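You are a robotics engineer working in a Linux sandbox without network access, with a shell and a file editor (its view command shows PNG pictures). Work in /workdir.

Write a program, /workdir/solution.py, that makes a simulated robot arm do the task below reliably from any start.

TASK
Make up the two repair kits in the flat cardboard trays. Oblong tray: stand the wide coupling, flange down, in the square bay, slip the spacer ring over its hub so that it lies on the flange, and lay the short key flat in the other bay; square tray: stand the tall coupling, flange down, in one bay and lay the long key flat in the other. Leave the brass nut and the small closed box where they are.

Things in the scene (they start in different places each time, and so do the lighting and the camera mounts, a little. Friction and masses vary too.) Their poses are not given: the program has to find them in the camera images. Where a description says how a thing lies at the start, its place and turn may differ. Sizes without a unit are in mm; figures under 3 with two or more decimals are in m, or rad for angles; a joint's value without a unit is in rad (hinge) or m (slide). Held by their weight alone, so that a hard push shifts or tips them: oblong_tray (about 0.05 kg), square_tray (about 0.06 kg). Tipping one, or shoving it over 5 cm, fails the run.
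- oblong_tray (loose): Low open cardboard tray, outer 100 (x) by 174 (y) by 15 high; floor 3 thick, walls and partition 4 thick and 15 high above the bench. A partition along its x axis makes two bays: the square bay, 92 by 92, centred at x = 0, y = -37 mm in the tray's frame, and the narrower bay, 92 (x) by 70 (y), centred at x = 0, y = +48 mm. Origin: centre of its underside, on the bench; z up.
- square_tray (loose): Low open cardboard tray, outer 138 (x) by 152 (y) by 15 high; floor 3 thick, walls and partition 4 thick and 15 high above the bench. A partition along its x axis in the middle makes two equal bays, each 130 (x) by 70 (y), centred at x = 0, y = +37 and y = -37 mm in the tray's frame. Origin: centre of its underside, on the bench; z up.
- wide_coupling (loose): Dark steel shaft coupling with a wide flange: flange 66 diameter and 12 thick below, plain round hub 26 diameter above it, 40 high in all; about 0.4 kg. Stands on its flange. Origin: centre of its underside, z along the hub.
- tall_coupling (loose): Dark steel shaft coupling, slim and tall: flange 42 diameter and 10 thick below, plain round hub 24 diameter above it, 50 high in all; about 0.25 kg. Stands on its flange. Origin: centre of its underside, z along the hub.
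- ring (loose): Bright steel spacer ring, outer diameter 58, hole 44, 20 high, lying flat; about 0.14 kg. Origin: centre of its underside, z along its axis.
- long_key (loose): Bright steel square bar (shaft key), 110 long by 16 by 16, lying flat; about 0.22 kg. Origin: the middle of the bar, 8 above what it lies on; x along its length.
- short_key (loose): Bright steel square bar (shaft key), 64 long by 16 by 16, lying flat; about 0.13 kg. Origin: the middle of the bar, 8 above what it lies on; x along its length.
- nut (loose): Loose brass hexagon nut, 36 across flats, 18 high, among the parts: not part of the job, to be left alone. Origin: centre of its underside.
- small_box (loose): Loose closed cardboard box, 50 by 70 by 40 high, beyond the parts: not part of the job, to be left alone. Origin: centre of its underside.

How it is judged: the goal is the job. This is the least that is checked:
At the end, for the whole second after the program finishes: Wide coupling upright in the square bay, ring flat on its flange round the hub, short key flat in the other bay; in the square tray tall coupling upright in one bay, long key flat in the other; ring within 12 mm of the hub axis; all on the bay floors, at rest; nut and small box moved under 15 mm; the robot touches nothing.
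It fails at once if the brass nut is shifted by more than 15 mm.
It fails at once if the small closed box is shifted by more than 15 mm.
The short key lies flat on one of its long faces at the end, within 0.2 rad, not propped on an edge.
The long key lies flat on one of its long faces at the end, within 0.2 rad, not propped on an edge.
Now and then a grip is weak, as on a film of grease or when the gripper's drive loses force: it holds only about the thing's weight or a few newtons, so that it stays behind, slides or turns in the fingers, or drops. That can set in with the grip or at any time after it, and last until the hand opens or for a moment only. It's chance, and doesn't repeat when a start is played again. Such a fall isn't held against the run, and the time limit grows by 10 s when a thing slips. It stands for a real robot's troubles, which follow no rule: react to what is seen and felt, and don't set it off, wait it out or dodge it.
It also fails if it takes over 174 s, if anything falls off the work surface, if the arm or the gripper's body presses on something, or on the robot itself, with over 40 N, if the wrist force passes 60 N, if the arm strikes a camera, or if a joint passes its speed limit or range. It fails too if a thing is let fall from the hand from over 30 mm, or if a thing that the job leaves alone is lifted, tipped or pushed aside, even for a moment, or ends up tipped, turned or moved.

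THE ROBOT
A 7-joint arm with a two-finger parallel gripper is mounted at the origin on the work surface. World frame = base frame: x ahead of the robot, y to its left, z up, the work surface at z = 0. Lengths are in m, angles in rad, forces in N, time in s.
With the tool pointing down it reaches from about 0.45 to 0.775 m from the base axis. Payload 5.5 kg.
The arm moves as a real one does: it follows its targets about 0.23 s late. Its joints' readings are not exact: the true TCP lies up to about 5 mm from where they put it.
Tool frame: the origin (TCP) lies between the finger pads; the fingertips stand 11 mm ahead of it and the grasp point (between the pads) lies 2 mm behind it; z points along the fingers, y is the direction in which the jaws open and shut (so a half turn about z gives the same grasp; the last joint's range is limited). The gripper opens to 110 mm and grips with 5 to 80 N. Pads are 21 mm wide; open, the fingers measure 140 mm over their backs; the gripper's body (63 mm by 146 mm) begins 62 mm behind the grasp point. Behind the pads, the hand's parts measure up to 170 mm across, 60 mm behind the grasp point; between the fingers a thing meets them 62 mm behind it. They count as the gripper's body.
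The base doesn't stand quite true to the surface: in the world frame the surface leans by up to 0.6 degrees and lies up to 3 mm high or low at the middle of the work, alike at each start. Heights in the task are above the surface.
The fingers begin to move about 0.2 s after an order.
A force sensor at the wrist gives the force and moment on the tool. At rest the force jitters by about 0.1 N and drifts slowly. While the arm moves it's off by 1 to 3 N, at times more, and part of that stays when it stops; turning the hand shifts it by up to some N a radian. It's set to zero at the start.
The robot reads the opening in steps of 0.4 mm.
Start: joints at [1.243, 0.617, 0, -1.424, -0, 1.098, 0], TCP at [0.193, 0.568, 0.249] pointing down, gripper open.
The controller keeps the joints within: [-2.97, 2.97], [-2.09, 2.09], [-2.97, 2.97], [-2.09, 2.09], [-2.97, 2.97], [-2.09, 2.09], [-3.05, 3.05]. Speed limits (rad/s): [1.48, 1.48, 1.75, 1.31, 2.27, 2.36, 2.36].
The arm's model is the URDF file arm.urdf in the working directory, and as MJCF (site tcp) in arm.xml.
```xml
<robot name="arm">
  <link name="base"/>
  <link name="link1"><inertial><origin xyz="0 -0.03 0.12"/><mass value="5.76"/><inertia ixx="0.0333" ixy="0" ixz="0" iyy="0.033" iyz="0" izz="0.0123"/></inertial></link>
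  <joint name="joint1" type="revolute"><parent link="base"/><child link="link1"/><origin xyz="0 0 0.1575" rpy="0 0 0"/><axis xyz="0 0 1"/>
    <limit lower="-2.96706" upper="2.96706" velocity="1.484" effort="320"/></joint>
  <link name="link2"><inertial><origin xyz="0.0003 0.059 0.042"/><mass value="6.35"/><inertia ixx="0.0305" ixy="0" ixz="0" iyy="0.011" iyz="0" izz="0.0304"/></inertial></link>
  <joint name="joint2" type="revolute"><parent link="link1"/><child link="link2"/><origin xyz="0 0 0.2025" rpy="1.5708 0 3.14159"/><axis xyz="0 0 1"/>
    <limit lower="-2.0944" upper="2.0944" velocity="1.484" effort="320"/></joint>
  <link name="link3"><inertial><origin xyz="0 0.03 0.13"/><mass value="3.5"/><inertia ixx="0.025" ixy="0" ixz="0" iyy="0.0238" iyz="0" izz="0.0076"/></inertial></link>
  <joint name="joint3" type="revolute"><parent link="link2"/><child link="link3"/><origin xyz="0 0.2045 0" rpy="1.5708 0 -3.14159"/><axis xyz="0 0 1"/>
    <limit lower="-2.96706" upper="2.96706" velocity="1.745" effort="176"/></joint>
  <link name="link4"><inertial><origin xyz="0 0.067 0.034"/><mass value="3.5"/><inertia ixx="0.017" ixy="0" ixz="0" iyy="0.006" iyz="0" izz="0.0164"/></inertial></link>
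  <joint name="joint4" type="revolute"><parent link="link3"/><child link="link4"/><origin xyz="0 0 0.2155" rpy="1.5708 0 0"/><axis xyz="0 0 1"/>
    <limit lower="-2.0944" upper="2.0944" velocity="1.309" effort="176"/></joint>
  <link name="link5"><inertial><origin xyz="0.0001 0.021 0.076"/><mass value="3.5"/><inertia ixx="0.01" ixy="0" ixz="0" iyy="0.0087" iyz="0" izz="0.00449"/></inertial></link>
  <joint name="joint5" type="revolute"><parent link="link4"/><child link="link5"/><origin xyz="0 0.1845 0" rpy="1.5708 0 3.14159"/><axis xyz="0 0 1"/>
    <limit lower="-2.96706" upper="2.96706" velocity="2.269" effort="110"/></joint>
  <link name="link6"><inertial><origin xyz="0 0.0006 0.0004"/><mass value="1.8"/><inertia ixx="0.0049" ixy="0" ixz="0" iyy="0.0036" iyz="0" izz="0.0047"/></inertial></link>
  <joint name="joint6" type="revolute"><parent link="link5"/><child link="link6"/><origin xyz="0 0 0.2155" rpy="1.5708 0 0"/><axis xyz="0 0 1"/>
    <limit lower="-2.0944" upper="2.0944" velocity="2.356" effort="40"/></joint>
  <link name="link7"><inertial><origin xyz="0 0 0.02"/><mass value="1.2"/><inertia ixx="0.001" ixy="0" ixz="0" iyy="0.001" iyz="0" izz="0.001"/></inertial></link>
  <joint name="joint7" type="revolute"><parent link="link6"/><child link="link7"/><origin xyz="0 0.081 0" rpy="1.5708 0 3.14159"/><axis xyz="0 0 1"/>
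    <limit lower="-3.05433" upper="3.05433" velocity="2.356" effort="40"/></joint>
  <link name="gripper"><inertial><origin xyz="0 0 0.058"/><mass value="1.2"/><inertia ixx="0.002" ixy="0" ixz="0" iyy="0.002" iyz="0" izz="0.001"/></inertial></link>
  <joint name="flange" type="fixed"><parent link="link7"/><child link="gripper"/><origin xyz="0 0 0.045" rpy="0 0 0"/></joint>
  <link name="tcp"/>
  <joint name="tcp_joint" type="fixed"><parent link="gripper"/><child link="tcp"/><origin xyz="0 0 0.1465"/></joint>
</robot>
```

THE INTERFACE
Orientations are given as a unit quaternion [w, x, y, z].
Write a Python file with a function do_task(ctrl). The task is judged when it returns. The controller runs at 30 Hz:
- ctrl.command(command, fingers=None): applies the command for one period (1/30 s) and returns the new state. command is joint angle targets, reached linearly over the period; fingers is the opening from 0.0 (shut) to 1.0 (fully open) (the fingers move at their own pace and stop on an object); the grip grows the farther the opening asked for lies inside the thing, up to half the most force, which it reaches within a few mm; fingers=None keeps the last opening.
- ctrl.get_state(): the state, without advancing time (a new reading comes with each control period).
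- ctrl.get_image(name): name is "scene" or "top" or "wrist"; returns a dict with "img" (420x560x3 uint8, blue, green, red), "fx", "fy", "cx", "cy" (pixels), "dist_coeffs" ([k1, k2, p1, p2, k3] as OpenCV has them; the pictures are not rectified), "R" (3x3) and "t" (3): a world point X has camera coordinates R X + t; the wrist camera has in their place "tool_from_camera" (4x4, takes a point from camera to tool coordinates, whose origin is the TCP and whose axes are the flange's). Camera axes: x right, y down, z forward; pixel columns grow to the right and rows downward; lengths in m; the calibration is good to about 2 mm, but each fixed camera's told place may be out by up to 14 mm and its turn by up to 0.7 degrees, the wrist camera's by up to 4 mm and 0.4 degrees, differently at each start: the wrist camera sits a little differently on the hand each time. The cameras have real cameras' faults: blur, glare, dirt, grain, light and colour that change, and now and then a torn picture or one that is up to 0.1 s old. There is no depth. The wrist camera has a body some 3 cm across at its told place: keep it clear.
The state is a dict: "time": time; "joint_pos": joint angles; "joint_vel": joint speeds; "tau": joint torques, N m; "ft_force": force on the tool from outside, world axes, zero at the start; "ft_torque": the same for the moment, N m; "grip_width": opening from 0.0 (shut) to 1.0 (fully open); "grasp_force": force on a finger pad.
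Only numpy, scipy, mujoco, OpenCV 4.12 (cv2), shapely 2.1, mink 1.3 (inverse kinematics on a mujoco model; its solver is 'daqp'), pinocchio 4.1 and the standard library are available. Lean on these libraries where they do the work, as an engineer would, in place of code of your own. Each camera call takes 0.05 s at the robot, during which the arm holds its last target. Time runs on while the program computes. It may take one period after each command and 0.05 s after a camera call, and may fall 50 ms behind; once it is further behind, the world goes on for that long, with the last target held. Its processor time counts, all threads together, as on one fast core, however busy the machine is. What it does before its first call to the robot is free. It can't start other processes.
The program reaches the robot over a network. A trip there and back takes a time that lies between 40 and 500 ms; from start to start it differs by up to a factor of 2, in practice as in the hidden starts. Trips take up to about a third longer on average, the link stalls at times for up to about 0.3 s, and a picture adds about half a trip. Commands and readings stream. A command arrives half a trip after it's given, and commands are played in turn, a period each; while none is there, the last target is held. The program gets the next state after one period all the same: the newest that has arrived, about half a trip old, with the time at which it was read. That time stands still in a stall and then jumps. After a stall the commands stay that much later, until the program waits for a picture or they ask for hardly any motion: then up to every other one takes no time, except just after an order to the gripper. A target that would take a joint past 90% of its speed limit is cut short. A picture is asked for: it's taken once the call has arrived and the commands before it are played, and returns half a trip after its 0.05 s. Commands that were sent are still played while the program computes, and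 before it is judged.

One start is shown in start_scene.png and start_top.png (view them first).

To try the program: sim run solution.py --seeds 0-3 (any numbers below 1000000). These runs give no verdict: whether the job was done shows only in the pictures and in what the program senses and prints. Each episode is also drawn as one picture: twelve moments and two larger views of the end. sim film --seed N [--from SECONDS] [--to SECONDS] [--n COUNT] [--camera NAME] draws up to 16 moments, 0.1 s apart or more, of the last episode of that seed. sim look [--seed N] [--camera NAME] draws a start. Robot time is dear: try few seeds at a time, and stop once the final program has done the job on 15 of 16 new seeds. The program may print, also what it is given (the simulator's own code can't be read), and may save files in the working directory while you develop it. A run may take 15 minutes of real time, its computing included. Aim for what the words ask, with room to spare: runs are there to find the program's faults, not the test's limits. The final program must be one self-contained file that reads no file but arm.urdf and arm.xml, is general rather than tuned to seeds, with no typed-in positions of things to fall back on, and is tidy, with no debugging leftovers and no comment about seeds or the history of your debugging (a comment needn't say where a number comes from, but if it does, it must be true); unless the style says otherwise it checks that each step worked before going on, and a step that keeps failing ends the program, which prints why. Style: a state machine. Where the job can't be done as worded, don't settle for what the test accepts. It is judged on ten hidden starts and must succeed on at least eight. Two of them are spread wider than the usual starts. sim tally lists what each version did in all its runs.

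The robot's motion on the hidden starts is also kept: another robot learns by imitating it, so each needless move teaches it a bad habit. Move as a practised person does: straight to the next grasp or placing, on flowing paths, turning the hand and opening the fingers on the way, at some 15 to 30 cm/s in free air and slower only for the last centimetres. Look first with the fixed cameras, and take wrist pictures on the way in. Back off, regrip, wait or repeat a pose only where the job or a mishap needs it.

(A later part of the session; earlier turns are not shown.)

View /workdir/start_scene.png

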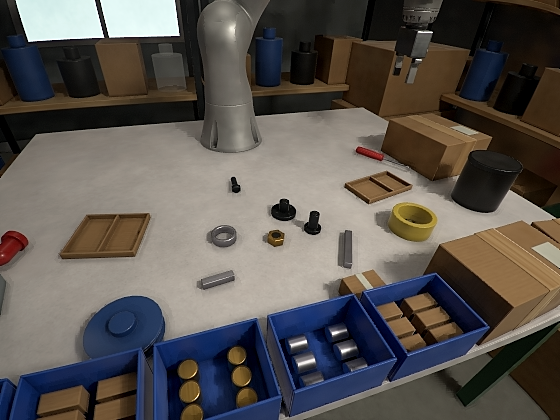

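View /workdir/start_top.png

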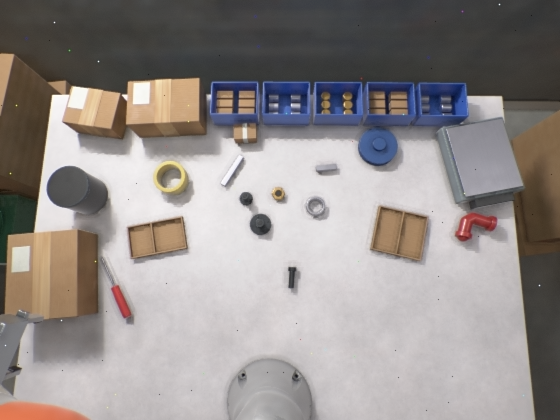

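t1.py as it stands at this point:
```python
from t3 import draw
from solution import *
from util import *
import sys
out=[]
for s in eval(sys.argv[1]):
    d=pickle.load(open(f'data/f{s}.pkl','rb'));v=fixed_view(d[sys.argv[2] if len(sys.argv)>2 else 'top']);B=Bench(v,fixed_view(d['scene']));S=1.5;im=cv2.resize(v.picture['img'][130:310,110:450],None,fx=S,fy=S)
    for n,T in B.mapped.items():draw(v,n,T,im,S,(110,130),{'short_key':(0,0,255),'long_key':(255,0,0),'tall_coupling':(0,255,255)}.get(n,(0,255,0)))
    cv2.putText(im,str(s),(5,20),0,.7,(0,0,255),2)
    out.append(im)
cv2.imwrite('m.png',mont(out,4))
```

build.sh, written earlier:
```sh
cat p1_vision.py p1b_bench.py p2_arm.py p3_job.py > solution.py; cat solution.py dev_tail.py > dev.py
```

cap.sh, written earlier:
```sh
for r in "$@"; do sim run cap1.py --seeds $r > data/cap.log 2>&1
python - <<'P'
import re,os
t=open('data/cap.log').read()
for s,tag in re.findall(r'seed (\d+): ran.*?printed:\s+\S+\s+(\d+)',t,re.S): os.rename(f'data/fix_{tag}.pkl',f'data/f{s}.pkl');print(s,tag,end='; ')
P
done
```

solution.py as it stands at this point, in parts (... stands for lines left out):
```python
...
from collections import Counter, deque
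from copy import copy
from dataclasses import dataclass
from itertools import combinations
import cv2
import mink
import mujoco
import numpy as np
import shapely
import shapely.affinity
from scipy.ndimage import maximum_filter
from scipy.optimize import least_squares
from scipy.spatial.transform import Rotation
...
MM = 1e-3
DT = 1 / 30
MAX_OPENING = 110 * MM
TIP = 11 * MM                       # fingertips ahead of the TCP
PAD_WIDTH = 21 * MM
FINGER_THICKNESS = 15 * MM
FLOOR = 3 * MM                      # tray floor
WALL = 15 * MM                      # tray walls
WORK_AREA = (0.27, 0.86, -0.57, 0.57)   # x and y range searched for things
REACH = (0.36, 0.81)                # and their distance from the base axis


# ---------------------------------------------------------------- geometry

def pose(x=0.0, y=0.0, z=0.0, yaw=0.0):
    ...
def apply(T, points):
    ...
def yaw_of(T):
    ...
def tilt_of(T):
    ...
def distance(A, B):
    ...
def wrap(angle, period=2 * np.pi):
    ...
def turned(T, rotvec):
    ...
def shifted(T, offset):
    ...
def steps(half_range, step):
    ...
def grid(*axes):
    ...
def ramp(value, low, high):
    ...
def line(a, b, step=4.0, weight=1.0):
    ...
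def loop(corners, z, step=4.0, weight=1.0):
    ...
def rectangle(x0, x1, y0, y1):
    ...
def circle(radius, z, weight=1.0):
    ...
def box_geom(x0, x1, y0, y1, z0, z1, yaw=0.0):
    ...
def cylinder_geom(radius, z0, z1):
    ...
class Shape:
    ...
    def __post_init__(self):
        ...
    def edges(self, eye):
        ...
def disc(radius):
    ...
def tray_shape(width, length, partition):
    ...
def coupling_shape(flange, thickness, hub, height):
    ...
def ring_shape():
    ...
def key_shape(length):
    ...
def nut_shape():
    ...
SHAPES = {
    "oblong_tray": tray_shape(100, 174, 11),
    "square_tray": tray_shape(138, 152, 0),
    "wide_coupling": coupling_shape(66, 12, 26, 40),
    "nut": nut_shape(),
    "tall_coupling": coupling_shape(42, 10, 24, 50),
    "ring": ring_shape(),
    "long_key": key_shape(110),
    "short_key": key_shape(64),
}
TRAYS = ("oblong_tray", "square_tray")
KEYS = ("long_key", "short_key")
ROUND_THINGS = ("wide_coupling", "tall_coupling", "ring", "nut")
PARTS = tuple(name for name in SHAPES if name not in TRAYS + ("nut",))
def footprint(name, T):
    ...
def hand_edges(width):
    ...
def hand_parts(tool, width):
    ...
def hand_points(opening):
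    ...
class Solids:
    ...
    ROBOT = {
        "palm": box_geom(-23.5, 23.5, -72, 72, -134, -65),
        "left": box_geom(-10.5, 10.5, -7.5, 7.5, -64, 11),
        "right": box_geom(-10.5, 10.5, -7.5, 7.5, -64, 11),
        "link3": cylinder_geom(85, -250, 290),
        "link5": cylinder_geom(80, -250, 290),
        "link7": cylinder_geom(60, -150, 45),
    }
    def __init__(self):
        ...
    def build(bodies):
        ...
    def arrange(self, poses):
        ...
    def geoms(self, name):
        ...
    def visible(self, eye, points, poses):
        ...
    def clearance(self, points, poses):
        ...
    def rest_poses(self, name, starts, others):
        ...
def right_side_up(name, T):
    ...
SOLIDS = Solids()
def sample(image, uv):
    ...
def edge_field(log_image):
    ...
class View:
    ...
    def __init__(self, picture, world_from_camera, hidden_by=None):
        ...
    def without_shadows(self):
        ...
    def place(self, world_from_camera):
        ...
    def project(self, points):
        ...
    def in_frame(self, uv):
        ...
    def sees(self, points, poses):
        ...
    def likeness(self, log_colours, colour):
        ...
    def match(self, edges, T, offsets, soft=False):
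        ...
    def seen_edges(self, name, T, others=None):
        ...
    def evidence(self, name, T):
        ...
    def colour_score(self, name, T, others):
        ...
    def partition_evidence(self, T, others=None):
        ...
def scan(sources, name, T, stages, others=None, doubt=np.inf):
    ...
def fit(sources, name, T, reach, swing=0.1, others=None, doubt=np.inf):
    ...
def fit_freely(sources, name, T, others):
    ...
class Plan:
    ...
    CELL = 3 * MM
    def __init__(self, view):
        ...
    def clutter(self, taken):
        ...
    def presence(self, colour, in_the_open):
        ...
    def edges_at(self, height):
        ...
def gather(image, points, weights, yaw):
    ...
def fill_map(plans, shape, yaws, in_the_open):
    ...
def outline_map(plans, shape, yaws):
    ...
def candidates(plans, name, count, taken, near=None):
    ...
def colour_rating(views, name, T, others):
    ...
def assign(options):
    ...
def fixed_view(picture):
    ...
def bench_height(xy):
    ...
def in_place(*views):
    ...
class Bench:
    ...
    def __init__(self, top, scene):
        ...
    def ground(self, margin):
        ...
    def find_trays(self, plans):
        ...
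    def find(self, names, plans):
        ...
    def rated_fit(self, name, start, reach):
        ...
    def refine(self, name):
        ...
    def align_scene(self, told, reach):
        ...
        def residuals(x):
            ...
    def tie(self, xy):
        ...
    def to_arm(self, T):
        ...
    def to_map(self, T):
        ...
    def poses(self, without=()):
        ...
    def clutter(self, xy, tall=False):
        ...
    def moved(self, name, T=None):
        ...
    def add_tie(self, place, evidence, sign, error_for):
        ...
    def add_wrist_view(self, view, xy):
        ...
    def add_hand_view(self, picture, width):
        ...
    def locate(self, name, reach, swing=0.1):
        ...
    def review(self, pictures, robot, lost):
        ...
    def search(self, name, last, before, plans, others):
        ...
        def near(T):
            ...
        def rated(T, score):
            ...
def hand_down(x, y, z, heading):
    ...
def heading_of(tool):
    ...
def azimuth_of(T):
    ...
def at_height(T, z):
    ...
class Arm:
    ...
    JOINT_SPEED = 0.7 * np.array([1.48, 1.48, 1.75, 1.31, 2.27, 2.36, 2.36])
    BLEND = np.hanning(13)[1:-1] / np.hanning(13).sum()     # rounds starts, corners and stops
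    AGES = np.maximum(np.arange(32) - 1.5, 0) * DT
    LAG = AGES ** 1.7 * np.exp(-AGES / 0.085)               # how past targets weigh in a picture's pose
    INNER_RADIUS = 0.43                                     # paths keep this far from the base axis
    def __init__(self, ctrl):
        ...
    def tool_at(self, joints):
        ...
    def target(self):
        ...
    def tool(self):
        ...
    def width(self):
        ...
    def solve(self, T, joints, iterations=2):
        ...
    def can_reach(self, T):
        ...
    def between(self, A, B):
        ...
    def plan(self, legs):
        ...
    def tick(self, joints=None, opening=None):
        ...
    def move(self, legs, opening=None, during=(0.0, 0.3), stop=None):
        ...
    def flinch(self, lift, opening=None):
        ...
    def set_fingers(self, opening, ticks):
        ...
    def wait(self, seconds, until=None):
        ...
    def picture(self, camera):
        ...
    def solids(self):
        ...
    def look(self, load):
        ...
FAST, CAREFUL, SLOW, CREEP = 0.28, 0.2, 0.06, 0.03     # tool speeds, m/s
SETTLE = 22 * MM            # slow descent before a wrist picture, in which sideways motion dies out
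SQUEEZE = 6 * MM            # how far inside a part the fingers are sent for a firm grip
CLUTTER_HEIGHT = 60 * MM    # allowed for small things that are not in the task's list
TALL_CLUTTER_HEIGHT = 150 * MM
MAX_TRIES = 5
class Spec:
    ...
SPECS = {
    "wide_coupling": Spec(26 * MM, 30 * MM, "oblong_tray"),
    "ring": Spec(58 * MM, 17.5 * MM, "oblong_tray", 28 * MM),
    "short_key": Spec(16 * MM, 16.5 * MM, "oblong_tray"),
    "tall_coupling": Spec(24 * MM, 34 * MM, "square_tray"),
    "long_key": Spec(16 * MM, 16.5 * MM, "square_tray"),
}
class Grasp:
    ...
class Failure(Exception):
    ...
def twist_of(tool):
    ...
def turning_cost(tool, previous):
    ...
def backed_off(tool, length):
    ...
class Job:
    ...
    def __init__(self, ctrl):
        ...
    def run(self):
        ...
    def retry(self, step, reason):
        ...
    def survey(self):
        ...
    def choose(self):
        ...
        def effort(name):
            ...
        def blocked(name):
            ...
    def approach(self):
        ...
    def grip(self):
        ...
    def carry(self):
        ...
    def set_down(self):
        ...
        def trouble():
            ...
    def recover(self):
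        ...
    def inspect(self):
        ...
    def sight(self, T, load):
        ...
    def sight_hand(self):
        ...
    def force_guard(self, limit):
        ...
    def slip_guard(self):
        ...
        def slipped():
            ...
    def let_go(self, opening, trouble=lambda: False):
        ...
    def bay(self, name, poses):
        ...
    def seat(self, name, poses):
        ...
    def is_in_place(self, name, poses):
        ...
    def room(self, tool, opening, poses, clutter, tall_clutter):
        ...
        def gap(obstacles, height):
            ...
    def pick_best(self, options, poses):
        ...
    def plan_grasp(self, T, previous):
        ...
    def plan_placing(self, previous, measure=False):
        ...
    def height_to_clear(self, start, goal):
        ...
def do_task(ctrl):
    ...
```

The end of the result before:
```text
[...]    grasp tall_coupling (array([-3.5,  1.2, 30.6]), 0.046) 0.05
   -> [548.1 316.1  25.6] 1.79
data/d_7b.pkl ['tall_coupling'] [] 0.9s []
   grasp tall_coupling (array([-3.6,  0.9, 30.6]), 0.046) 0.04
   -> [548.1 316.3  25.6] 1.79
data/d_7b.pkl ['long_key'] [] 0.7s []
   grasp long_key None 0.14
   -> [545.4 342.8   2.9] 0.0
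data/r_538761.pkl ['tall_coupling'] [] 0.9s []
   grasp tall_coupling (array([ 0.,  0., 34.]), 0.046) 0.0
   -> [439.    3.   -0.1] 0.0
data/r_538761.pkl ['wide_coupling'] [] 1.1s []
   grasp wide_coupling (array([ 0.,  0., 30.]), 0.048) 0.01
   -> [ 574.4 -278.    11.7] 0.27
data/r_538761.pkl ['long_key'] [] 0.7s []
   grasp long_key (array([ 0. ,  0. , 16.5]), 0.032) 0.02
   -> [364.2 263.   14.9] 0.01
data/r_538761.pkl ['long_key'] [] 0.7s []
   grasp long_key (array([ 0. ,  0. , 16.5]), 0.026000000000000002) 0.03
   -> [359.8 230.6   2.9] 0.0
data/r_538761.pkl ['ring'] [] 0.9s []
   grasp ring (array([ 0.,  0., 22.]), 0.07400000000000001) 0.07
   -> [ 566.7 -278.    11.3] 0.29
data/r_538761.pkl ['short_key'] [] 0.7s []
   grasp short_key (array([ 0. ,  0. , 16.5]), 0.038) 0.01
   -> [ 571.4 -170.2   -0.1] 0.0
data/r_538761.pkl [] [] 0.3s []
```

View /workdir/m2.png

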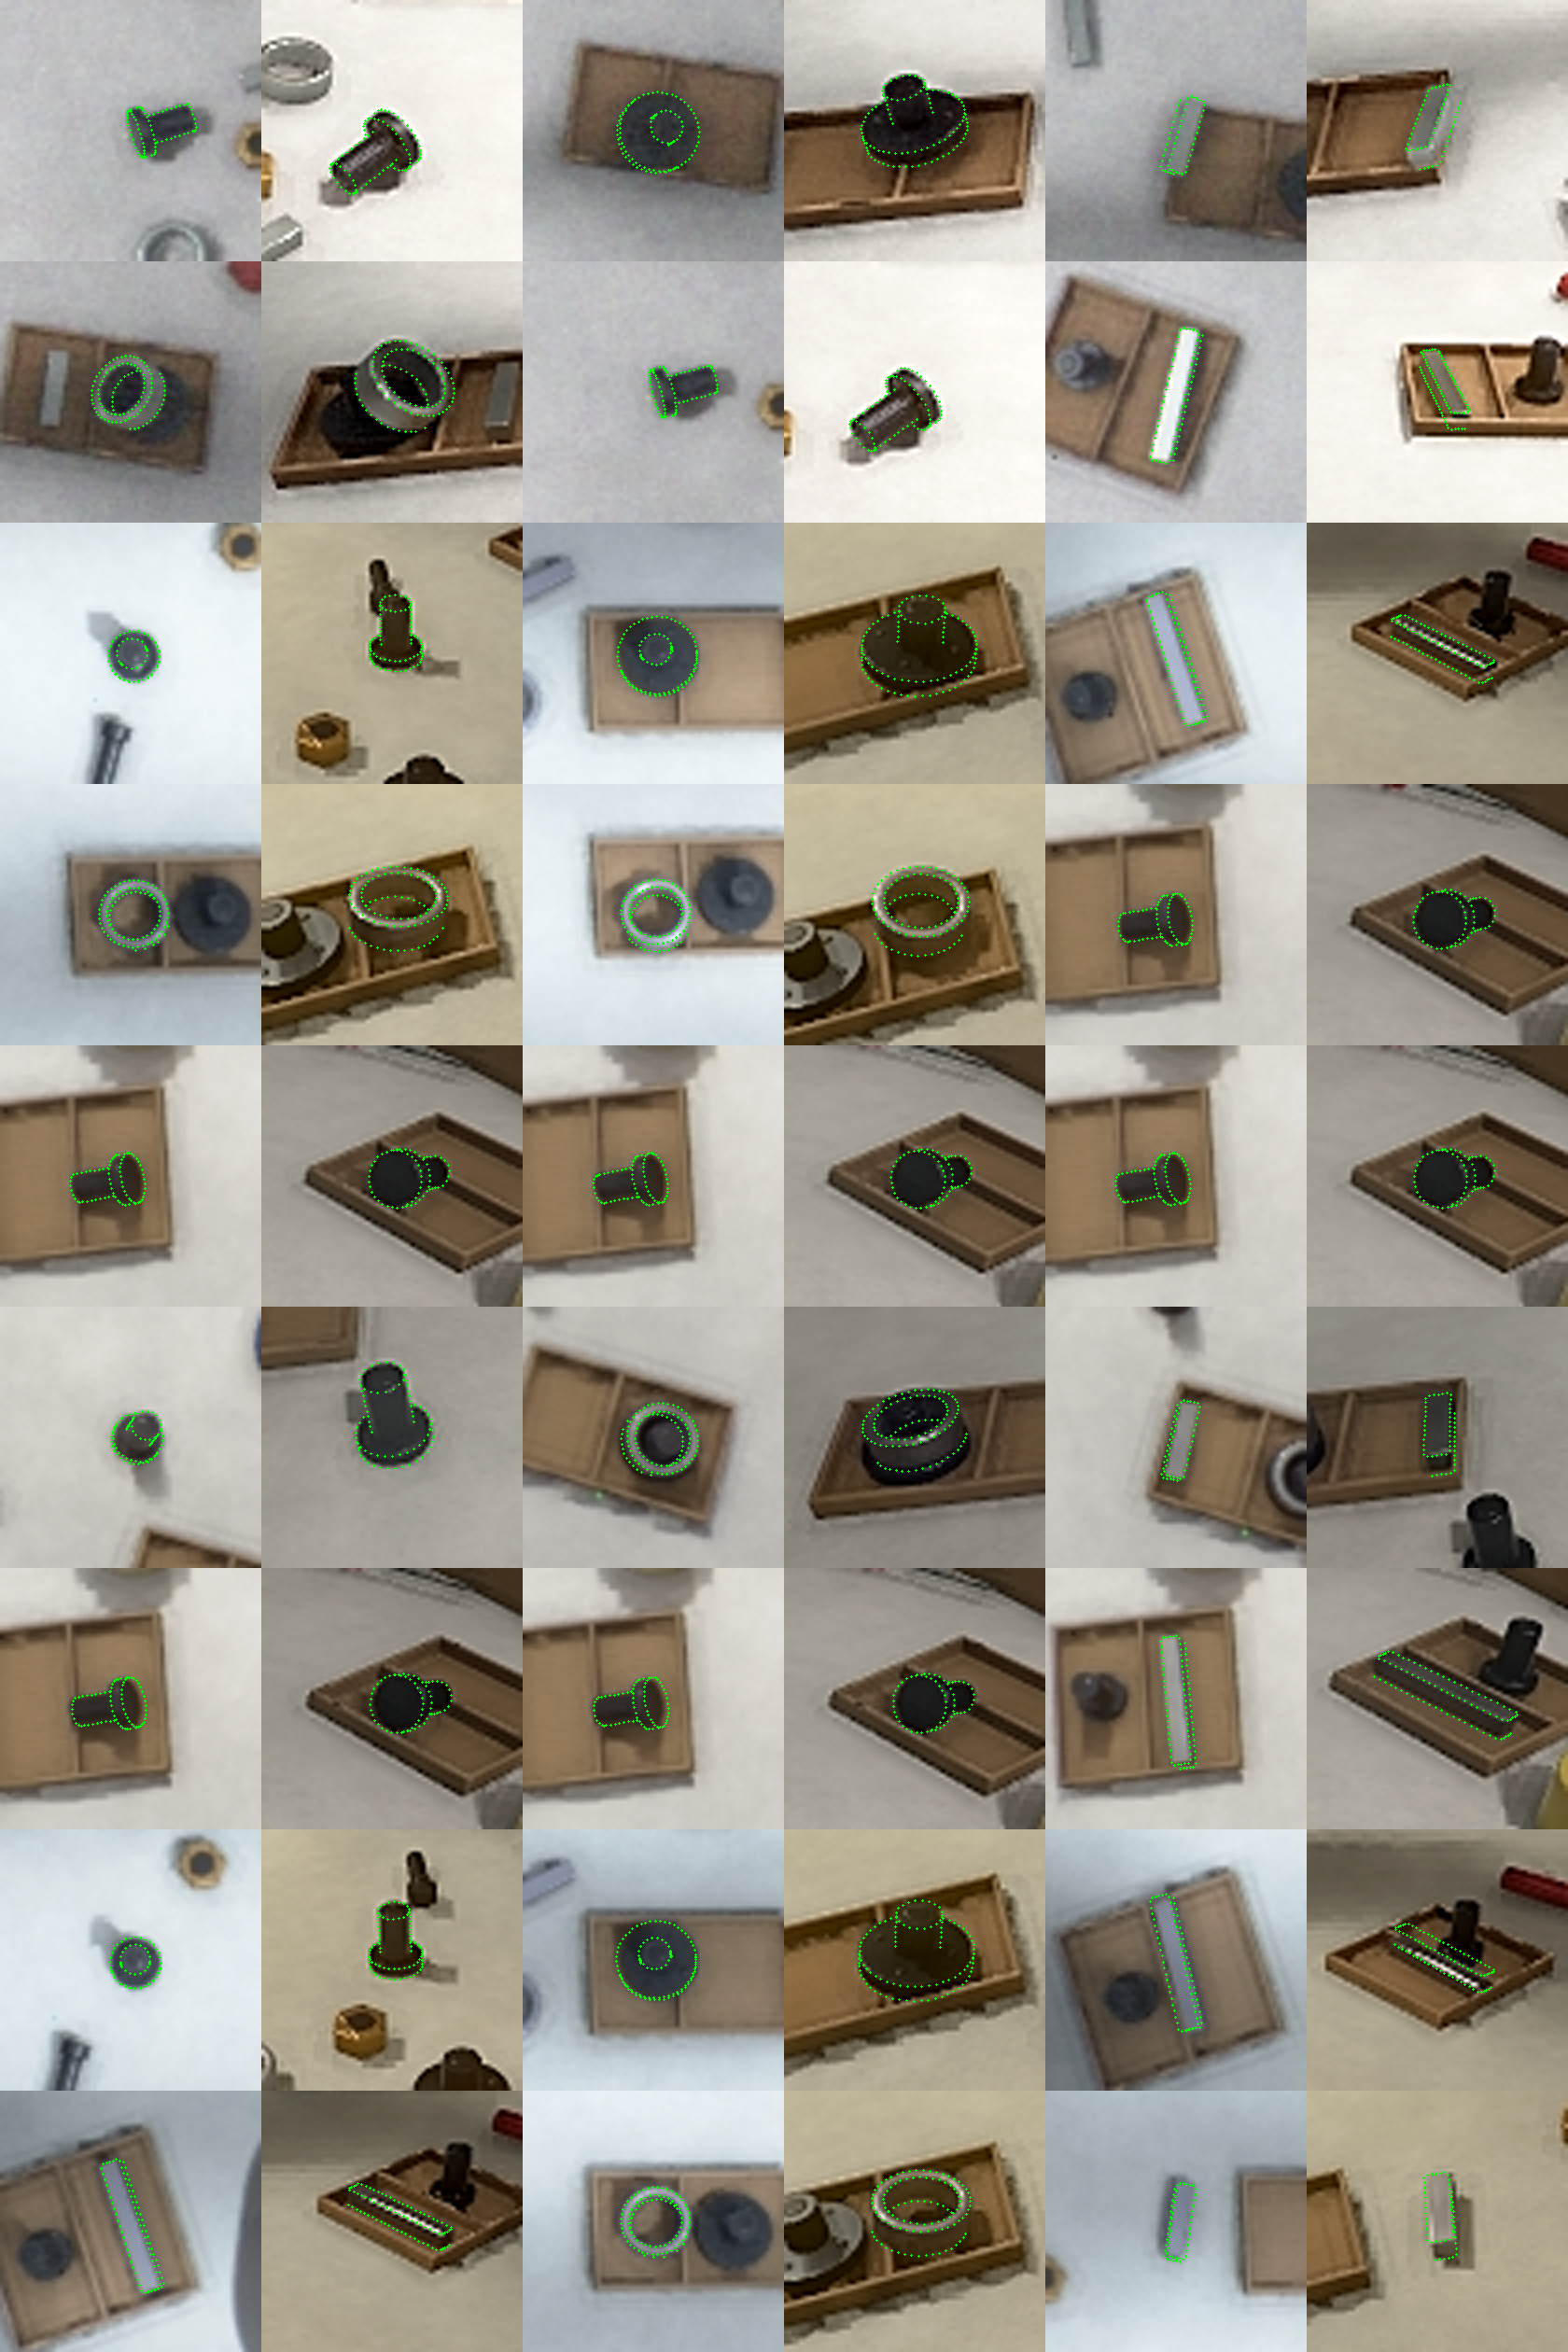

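```bash
cd /workdir && sh cap.sh 60-79 >/dev/null; python t1.py "range(60,80)"; python t22.py "range(60,80)"; awk 'length>120' solution.py; python -m pyflakes solution.py; sed -n 1,100p p1b_bench.py; sed -n '/^def scan/,/^def fixed_view/p' p1_vision.py
```

View /workdir/m.png

```text
time 4.3699351943
oblong_tray ['2.66 s79 [ 0.38 -0.33] d39', '2.70 s79 [ 0.38 -0.33] d39', '9.29 s69 [0.69 0.38] d260', '9.65 s69 [0.69 0.38] d258']
square_tray ['1.89 s74 [0.47 0.28] d9', '1.89 s74 [0.47 0.28] d8', '1.94 s72 [0.41 0.16] d9', '1.95 s72 [0.41 0.16] d9']
wide_coupling ['26.69 s72 [0.56 0.02] d232', '28.07 s72 [0.56 0.02] d232', '46.44 s70 [ 0.68 -0.05] d261', '47.17 s71 [ 0.56 -0.22] d433']
nut ['313.05 s75 [0.43 0.08] d240', '327.48 s75 [0.43 0.08] d240']
tall_coupling ['9.97 s60 [ 0.36 -0.03] d261', '10.03 s60 [ 0.36 -0.03] d261', '10.82 s62 [ 0.6  -0.45] d363', '10.94 s62 [ 0.6  -0.45] d363']
ring ['8.14 s63 [ 0.51 -0.04] d286', '11.69 s63 [ 0.51 -0.04] d286', '12.33 s65 [ 0.59 -0.01] d108', '13.50 s65 [ 0.6  -0.01] d111']
long_key ['1.93 s63 [0.5  0.14] d366', '2.31 s63 [0.5  0.14] d367', '3.26 s65 [0.63 0.15] d265', '3.33 s74 [0.66 0.18] d250']
short_key ['1.93 s63 [ 0.37 -0.22] d384', '2.31 s63 [ 0.37 -0.22] d388', '3.23 s73 [0.77 0.11] d237', '3.26 s65 [ 0.64 -0.13] d289']


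# ---------------------------------------------------------------- the map of the bench

def bench_height(xy):
    """The bench in the arm's frame: a plane through touches with the fingertips."""
    return 2.1 * MM - 0.0035 * (xy[0] - 0.45) - 0.0048 * xy[1]


def in_place(*views):
    return [(view, 1.0, np.zeros(3)) for view in views]


class Bench:
    """Where things are.

    The fixed cameras make a map, in the top camera's idea of the world with the bench at z = 0.
    Sightings with the wrist camera, and of the hand, tie the map to the frame the arm moves in.
    """

    def __init__(self, top, scene):
        self.top, self.scene = top, scene
        self.put = {}           # arm-frame poses of the things put down
        self.ties = []          # each a place, the offset from map to arm there, and its error
        self.misses = []        # each a part and a map pose where the fingers did not find it
        plan, told = Plan(top), scene.world_from_camera
        self.mapped = self.find_trays([plan, Plan(scene)])      # map poses of what the fixed views show
        self.align_scene(told, 44 * MM)
        self.mapped.update(self.find(ROUND_THINGS, [plan, Plan(scene)]))
        self.align_scene(told, 10 * MM)
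        self.mapped.update(self.find(KEYS, [plan, Plan(scene)]))
        for name in self.mapped.keys() - TRAYS:
            self.refine(name)
        self.mapped_clutter = plan.clutter(self.ground(18 * MM))
        # Each view is kept with the names of the things that have not moved since.
        self.fixed_views = [(top, set(self.mapped)), (scene, set(self.mapped))]
        self.wrist_views = []

    def ground(self, margin):
        return shapely.union_all([footprint(name, T).buffer(margin) for name, T in self.mapped.items()])

    def find_trays(self, plans):
        """Find the trays, in each view by itself since the cameras don't yet agree."""
        top, scene, options = self.top, self.scene, {name: [] for name in TRAYS}
        for name in TRAYS:
            for start, fill in candidates(plans, name, 3, shapely.Polygon()):
                T, first = fit(in_place(top), name, start, 30 * MM, 0.15)
                U, second = fit(in_place(scene), name, T, 44 * MM, 0.03)
                if name == "oblong_tray" and top.partition_evidence(T) + scene.partition_evidence(U) < 0:
                    T = turned(T, (0, 0, np.pi))
                options[name].append((fill * first * second, T))
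        sources = in_place(top, top.without_shadows())
        return {name: fit(sources, name, T, 10 * MM, 0.04)[0] for name, T in assign(options).items()}

    def find(self, names, plans):
        """Find things on the ground that is still free, in both views at once."""
        taken, options = self.ground(20 * MM), {name: [] for name in names}
        middle = shapely.get_coordinates(taken.centroid)    # they lie about and between the trays
        for name in names:
            for start, fill in candidates(plans, name, 5 if name == "short_key" else 3, taken):
                rating, T = self.rated_fit(name, start, 16 * MM)
                stray = np.linalg.norm(T[:2, 3] - middle) / 0.45
                options[name].append((rating * (fill + 0.2) / (1 + stray ** 4), T))
        return assign(options)

    def rated_fit(self, name, start, reach):
        views = (self.top, self.scene)
        T, _ = fit(in_place(*views), name, start, reach, 0.12)
        evidence = np.maximum([view.evidence(name, T) for view in views], 0.02)
        return np.exp(np.log(evidence).mean()) * colour_rating(views, name, T, {}), T

    def refine(self, name):
        """Fit a thing once more, and a key to either side too: its shadow looks much like it."""
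        sideways = steps(14 * MM, 14 * MM) if name in KEYS else [0.0]
        fits = [self.rated_fit(name, self.mapped[name] @ pose(y=y), 8 * MM) for y in sideways]
        self.mapped[name] = max(fits, key=lambda f: f[0])[1]

    def align_scene(self, told, reach):
        """Correct the scene camera's pose so that it sees the plainer things where the top camera does."""
        scene, lift, points, pixels = self.scene, np.array([0, 0, 10 * MM]), [], []
        for name in self.mapped.keys() - {"ring"}:
            T = self.mapped[name] if name in TRAYS else fit(in_place(self.top), name, self.mapped[name], 6 * MM)[0]
            U, _ = fit(in_place(scene), name, T, reach, 0.03)
            points.append(T[:3, 3] + lift)
            pixels.append(scene.project(U[:3, 3] + lift))

        def residuals(x):
            scene.place(shifted(turned(told, x[:3]), x[3:]))
            return np.r_[(scene.project(points) - pixels).ravel() / 0.4, x[:3] / 0.008, x[3:] / (12 * MM)]

        if points:
            residuals(least_squares(residuals, np.zeros(6), x_scale=0.01).x)

    def tie(self, xy):
        """The offset from the map to the arm's frame at a place, and its error (a Gaussian process)."""
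        places = np.array([xy[:2]] + [t[0] for t in self.ties]) - (0.55, 0.0)
        apart = np.linalg.norm(places[:, None] - places, axis=2)
        K = (13 * MM) ** 2 + 0.01 ** 2 * places @ places.T + (2 * MM) ** 2 * np.exp(-(apart / 0.2) ** 2)
        gain = np.linalg.solve(K[1:, 1:] + np.diag([t[2] ** 2 for t in self.ties]), K[1:, 0])
        offset = gain @ np.reshape([t[1] for t in self.ties], (-1, 2))
def scan(sources, name, T, stages, others=None, doubt=np.inf):
    """Search for a thing's pose in several views at once, in stages of turns, offsets and softness.

    Each source is a view, its weight and the offset from T's frame to its own.  Poses much farther
    than doubt from T are less welcome.  Returns the pose and the mean of the views' edge evidence.
    """
    used, start, middle = [], T[:3, 3], pose(z=SHAPES[name].height / 2)
    for view, weight, offset in sources:
        edges, share = view.seen_edges(name, shifted(T, offset),
                                       {n: shifted(P, offset) for n, P in (others or {}).items()})
        if share > 0.3:
            used.append((view, weight * share, offset, edges))
    if not used:
        return T, 0.0
    weights = [source[1] for source in used]
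    for turns, offsets, soft in stages:
        poses = [turned(T @ middle, turn) @ np.linalg.inv(middle) for turn in turns]
        each = np.array([[view.match(edges, shifted(P, offset), offsets, soft) for P in poses]
                         for view, _, offset, edges in used])
        scores = np.average(each, 0, weights)
        agreed = np.exp(np.average(np.log(np.maximum(each, 0) + 0.1), 0, weights))     # one view's shadow can't win
        penalty = 0.02 * ((T[:3, 3] + offsets - start) ** 2).sum(1) / doubt ** 2
        i, j = np.unravel_index((agreed - penalty).argmax(), scores.shape)
        T = shifted(poses[i], offsets[j])
    return T, float(scores[i, j])


def fit(sources, name, T, reach, swing=0.1, others=None, doubt=np.inf):
    """Fit a thing within reach (sideways) and swing (yaw) of T."""
    radius, stages = np.abs(SHAPES[name].footprint.bounds).max(), []
    for step, soft in ((2 * MM, True), (0.6 * MM, False)):
        yaws = steps(swing, 1.3 * step / radius) if SHAPES[name].symmetry or tilt_of(T) > 0.2 else [0.0]
        stages.append((grid([0.0], [0.0], yaws), grid(steps(reach, step), steps(reach, step), [0.0]), soft))
        reach, swing = 1.5 * step, step / radius
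    return scan(sources, name, T, stages, others, doubt)


def fit_freely(sources, name, T, others):
    """Fit a thing that does not lie flat, in its height and tilt too."""
    for size, soft in ((1.0, True), (1.0, True), (0.5, False)):
        turns = size * 0.14 * np.vstack([np.zeros(3), np.eye(3), -np.eye(3)])
        offsets = grid(*[size * steps(4 * MM, 2 * MM)] * 3)
        T, score = scan(sources, name, T, [(turns, offsets, soft)] * 2, others)
    return T, score


class Plan:
    """A view redrawn as seen from straight above, in which things are searched for."""
    CELL = 3 * MM

    def __init__(self, view):
        x0, x1, y0, y1 = WORK_AREA
        self.view, self.origin = view, np.array([x0, y0])
        xs, ys = np.arange(x0, x1, self.CELL), np.arange(y0, y1, self.CELL)
        points = self.points = grid(xs, ys, [12 * MM]).reshape(len(xs), len(ys), 3)
        reach = np.hypot(points[..., 0], points[..., 1])
        uv = view.project(points)
        self.allowed = view.in_frame(uv) & (reach > REACH[0]) & (reach < REACH[1])
        log = np.where(view.in_frame(uv)[..., None], sample(view.log, uv), view.bench).astype("f4")
        self.log = cv2.GaussianBlur(log, (0, 0), 0.7)
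        background = cv2.medianBlur(((self.log - 3.2) * 100).astype(np.uint8), 31) / np.float32(100) + 3.2
        difference = np.linalg.norm(self.log - background, axis=2)
        noise = np.median(difference) + 0.02
        self.stands_out = ramp(difference, 1.2 * noise, 4 * noise)
        self.solid = 1 - view.likeness(self.log, "steel").astype("f4")     # coloured or dark

    def clutter(self, taken):
        """The ground covered by coloured or dark things other than those on the taken ground."""
        mask = (self.solid > 0.6) | (np.ptp(self.log - self.view.bench, axis=2) > 0.18)
        mask = cv2.morphologyEx(mask.astype(np.uint8), cv2.MORPH_OPEN, np.ones((3, 3), np.uint8))
        contours = cv2.findContours(mask, cv2.RETR_EXTERNAL, cv2.CHAIN_APPROX_SIMPLE)[0]
        blobs = [shapely.Polygon(self.origin + self.CELL * c[:, 0, ::-1]).buffer(2 * MM, quad_segs=1)
                 for c in contours if len(c) > 3]
        rest = shapely.get_parts(shapely.union_all(blobs).difference(taken))
        return shapely.union_all([p.simplify(2 * MM) for p in rest if p.area > 3e-4])

    def presence(self, colour, in_the_open):
        """How far each cell could be part of a thing of this colour, and how far it is no free ground."""
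        present = busy = self.view.likeness(self.log, colour).astype("f4")
        if colour != "card":
            present = busy = present * self.stands_out
            if in_the_open:
                busy = np.maximum(present, 0.6 * self.stands_out) + 1.5 * self.solid
        return present, busy

    def edges_at(self, height):
        """The edge field of whatever lies at a height."""
        points = self.points * (1, 1, 0) + (0, 0, height)
        return cv2.GaussianBlur(edge_field(sample(self.view.log, self.view.project(points))), (0, 0), 0.6)


def gather(image, points, weights, yaw):
    """For every cell of a plan, the image's weighted sum over the points of a thing put there."""
    cells = np.round(apply(pose(yaw=yaw), points)[:, :2] / Plan.CELL).astype(int)
    half = np.abs(cells).max()
    kernel = np.zeros((2 * half + 1, 2 * half + 1), "f4")
    np.add.at(kernel, tuple(cells.T + half), weights)
    return cv2.filter2D(image, -1, kernel, borderType=cv2.BORDER_REPLICATE)


def fill_map(plans, shape, yaws, in_the_open):
    """For every yaw and cell, how well a thing's colour fills just its footprint there."""
    present, busy = np.mean([plan.presence(shape.colour, in_the_open) for plan in plans], axis=0)
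    return np.maximum([gather(present, shape.surface, 1 / len(shape.surface), yaw)
                       - gather(busy, shape.surroundings, 1 / len(shape.surroundings), yaw) for yaw in yaws], 0)


def outline_map(plans, shape, yaws):
    """For every yaw and cell, the evidence for the edges of a thing's widest upper face there."""
    edges = np.vstack(shape.fixed_edges)
    edges = edges[np.isclose(edges[:, 2], shape.face_height)]
    cos, sin = cv2.split(np.mean([plan.edges_at(shape.face_height) for plan in plans], axis=0))
    points, angles = edges[:, :3], np.arctan2(edges[:, 4], edges[:, 3])
    share = np.linalg.norm(edges[:, 3:5], axis=1) * edges[:, 6]
    share /= share[share > 0].sum()
    return np.array([gather(cos, points, share * np.cos(2 * (angles + yaw)), yaw)
                     - gather(sin, points, share * np.sin(2 * (angles + yaw)), yaw) for yaw in yaws])


def candidates(plans, name, count, taken, near=None):
    """The likeliest poses of a thing outside the taken ground, each with its fill.

    It lies flat in the open, unless a pose is given near which it went astray.
    """
    shape, cells = SHAPES[name], plans[0].points[..., :2]
    if shape.symmetry >= np.pi:
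        yaws = np.arange(20) * np.pi / 20
        score = fill = fill_map(plans, shape, yaws, near is None)
    else:       # round, and so quickly rated in each view by itself
        yaws = [0.0]
        score = fill = np.mean([fill_map([plan], shape, yaws, near is None) for plan in plans], axis=0)
    if near is not None:
        score = fill / (1 + ((cells - near[:2, 3]) ** 2).sum(2) / 0.25 ** 2)
    elif name not in TRAYS:
        score = (fill + 0.2) * outline_map(plans, shape, yaws)
    best, which = score.max(0) * plans[0].allowed, score.argmax(0)
    peaks = np.argwhere((best == maximum_filter(best, 21 if name in TRAYS else 11)) & (best > 0.02))
    peaks = peaks[~shapely.intersects_xy(taken, cells[tuple(peaks.T)])]
    peaks = peaks[np.argsort(-best[tuple(peaks.T)])[:count]]
    found = [(pose(*cells[i, j], 0.0, yaws[which[i, j]]), fill[which[i, j], i, j])
             for i, j in peaks if best[i, j] > 0.25 * best[tuple(peaks[0])]]
    if name == "square_tray":       # too nearly square for its fill to tell which way it lies
        found += [(T @ pose(yaw=np.pi / 2), f) for T, f in found]
    return found


def colour_rating(views, name, T, others):
    """How well the top and the scene view have a thing's colour at T."""
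    top, scene = (view.colour_score(name, T, others) for view in views)
    if SHAPES[name].colour == "steel":      # always light from above, but at times dark from the side
        return (0.15 + 0.85 * top) * (0.5 + 0.5 * scene)
    return 0.1 + 0.9 * max(top, scene)      # glare may pale it in one view


def assign(options):
    """From each thing's options (rating, pose) take one pose, so that all lie apart and rate best."""
    names = [name for name in options if options[name]]
    if not names:
        return {}
    ground = [np.array([footprint(name, option[1]) for option in options[name]]) for name in names]
    picks = grid(*(np.arange(len(g)) for g in ground)).T
    total = np.prod([np.maximum([option[0] for option in options[name]], 1e-4)[i]
                     for name, i in zip(names, picks)], axis=0)
    for (a, i), (b, j) in combinations(zip(ground, picks), 2):
        total[shapely.dwithin(a[:, None], b, 10 * MM)[i, j]] *= 0.1
    return {name: options[name][i][1] for name, i in zip(names, picks[:, total.argmax()])}


def fixed_view(picture):
```

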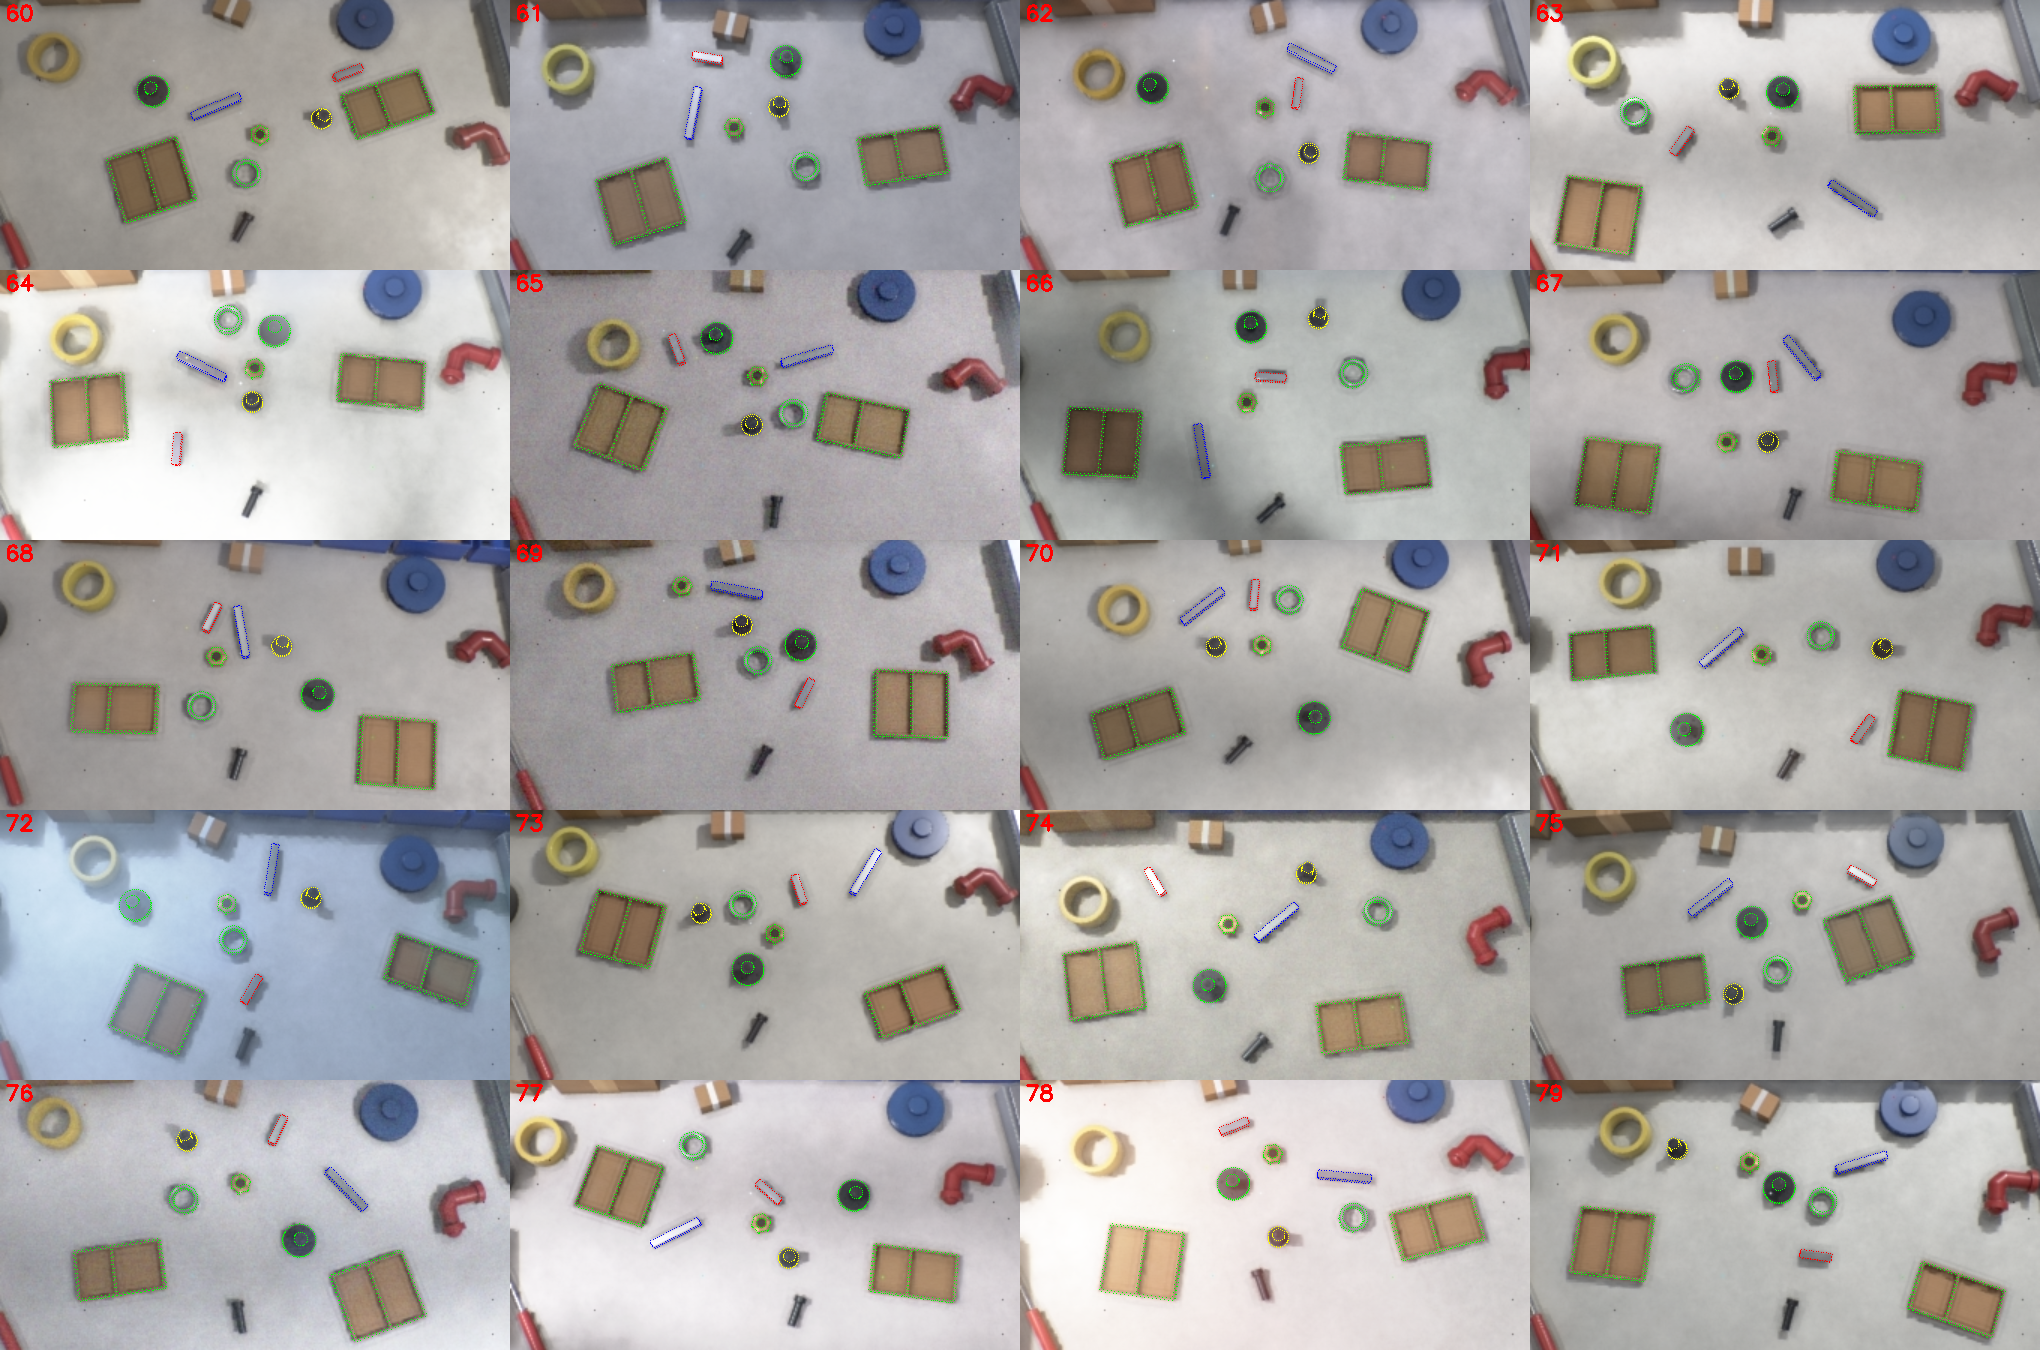

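```bash
cd /workdir && python - <<'E'
def sub(f,a,b):
    s=open(f).read();assert s.count(a)==1,(f,a,s.count(a));open(f,'w').write(s.replace(a,b))
sub('p1_vision.py',"# one view's shadow can't win","# favours what all views show")
sub('p1_vision.py',"# always light from above","# light from above")
sub('p1_vision.py',"WORK_AREA = (0.27,","WORK_AREA = (0.24,")
E
sh build.sh; awk 'length>120' solution.py; python t22.py GT
```

```text
time 4.364299460469231
oblong_tray ['6.01 s55 [0.48 0.48] d752', '6.23 s55 [0.48 0.48] d752', '7.33 s51 [0.63 0.37] d708', '7.34 s51 [0.63 0.37] d708']
square_tray ['1.73 s103 [0.52 0.32] d18', '1.76 s103 [0.52 0.32] d17', '1.90 s22 [0.48 0.28] d9', '1.93 s22 [0.48 0.28] d9']
wide_coupling ['14.43 s51 [ 0.37 -0.04] d204', '14.46 s51 [ 0.37 -0.04] d205', '15.31 s54 [ 0.37 -0.07] d318', '15.68 s54 [ 0.37 -0.07] d318']
nut ['16.45 s59 [ 0.64 -0.12] d153', '16.48 s59 [ 0.64 -0.12] d153']
tall_coupling ['5.93 s27 [0.39 0.04] d297', '5.94 s54 [ 0.37 -0.06] d130', '6.14 s2 [ 0.6  -0.39] d422', '6.15 s54 [ 0.37 -0.06] d130']
ring ['8.93 s21 [ 0.45 -0.02] d108', '8.93 s21 [ 0.45 -0.02] d108', '9.83 s42 [ 0.64 -0.13] d203', '10.07 s42 [ 0.64 -0.13] d203']
long_key ['2.19 s3 [0.49 0.01] d203', '2.27 s25 [ 0.64 -0.11] d342', '2.28 s16 [ 0.46 -0.14] d418', '2.32 s103 [0.74 0.12] d214']
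short_key ['2.06 s42 [ 0.75 -0.01] d159', '2.12 s42 [ 0.75 -0.01] d160', '2.19 s3 [ 0.71 -0.03] d234', '2.27 s25 [0.42 0.12] d334']
```

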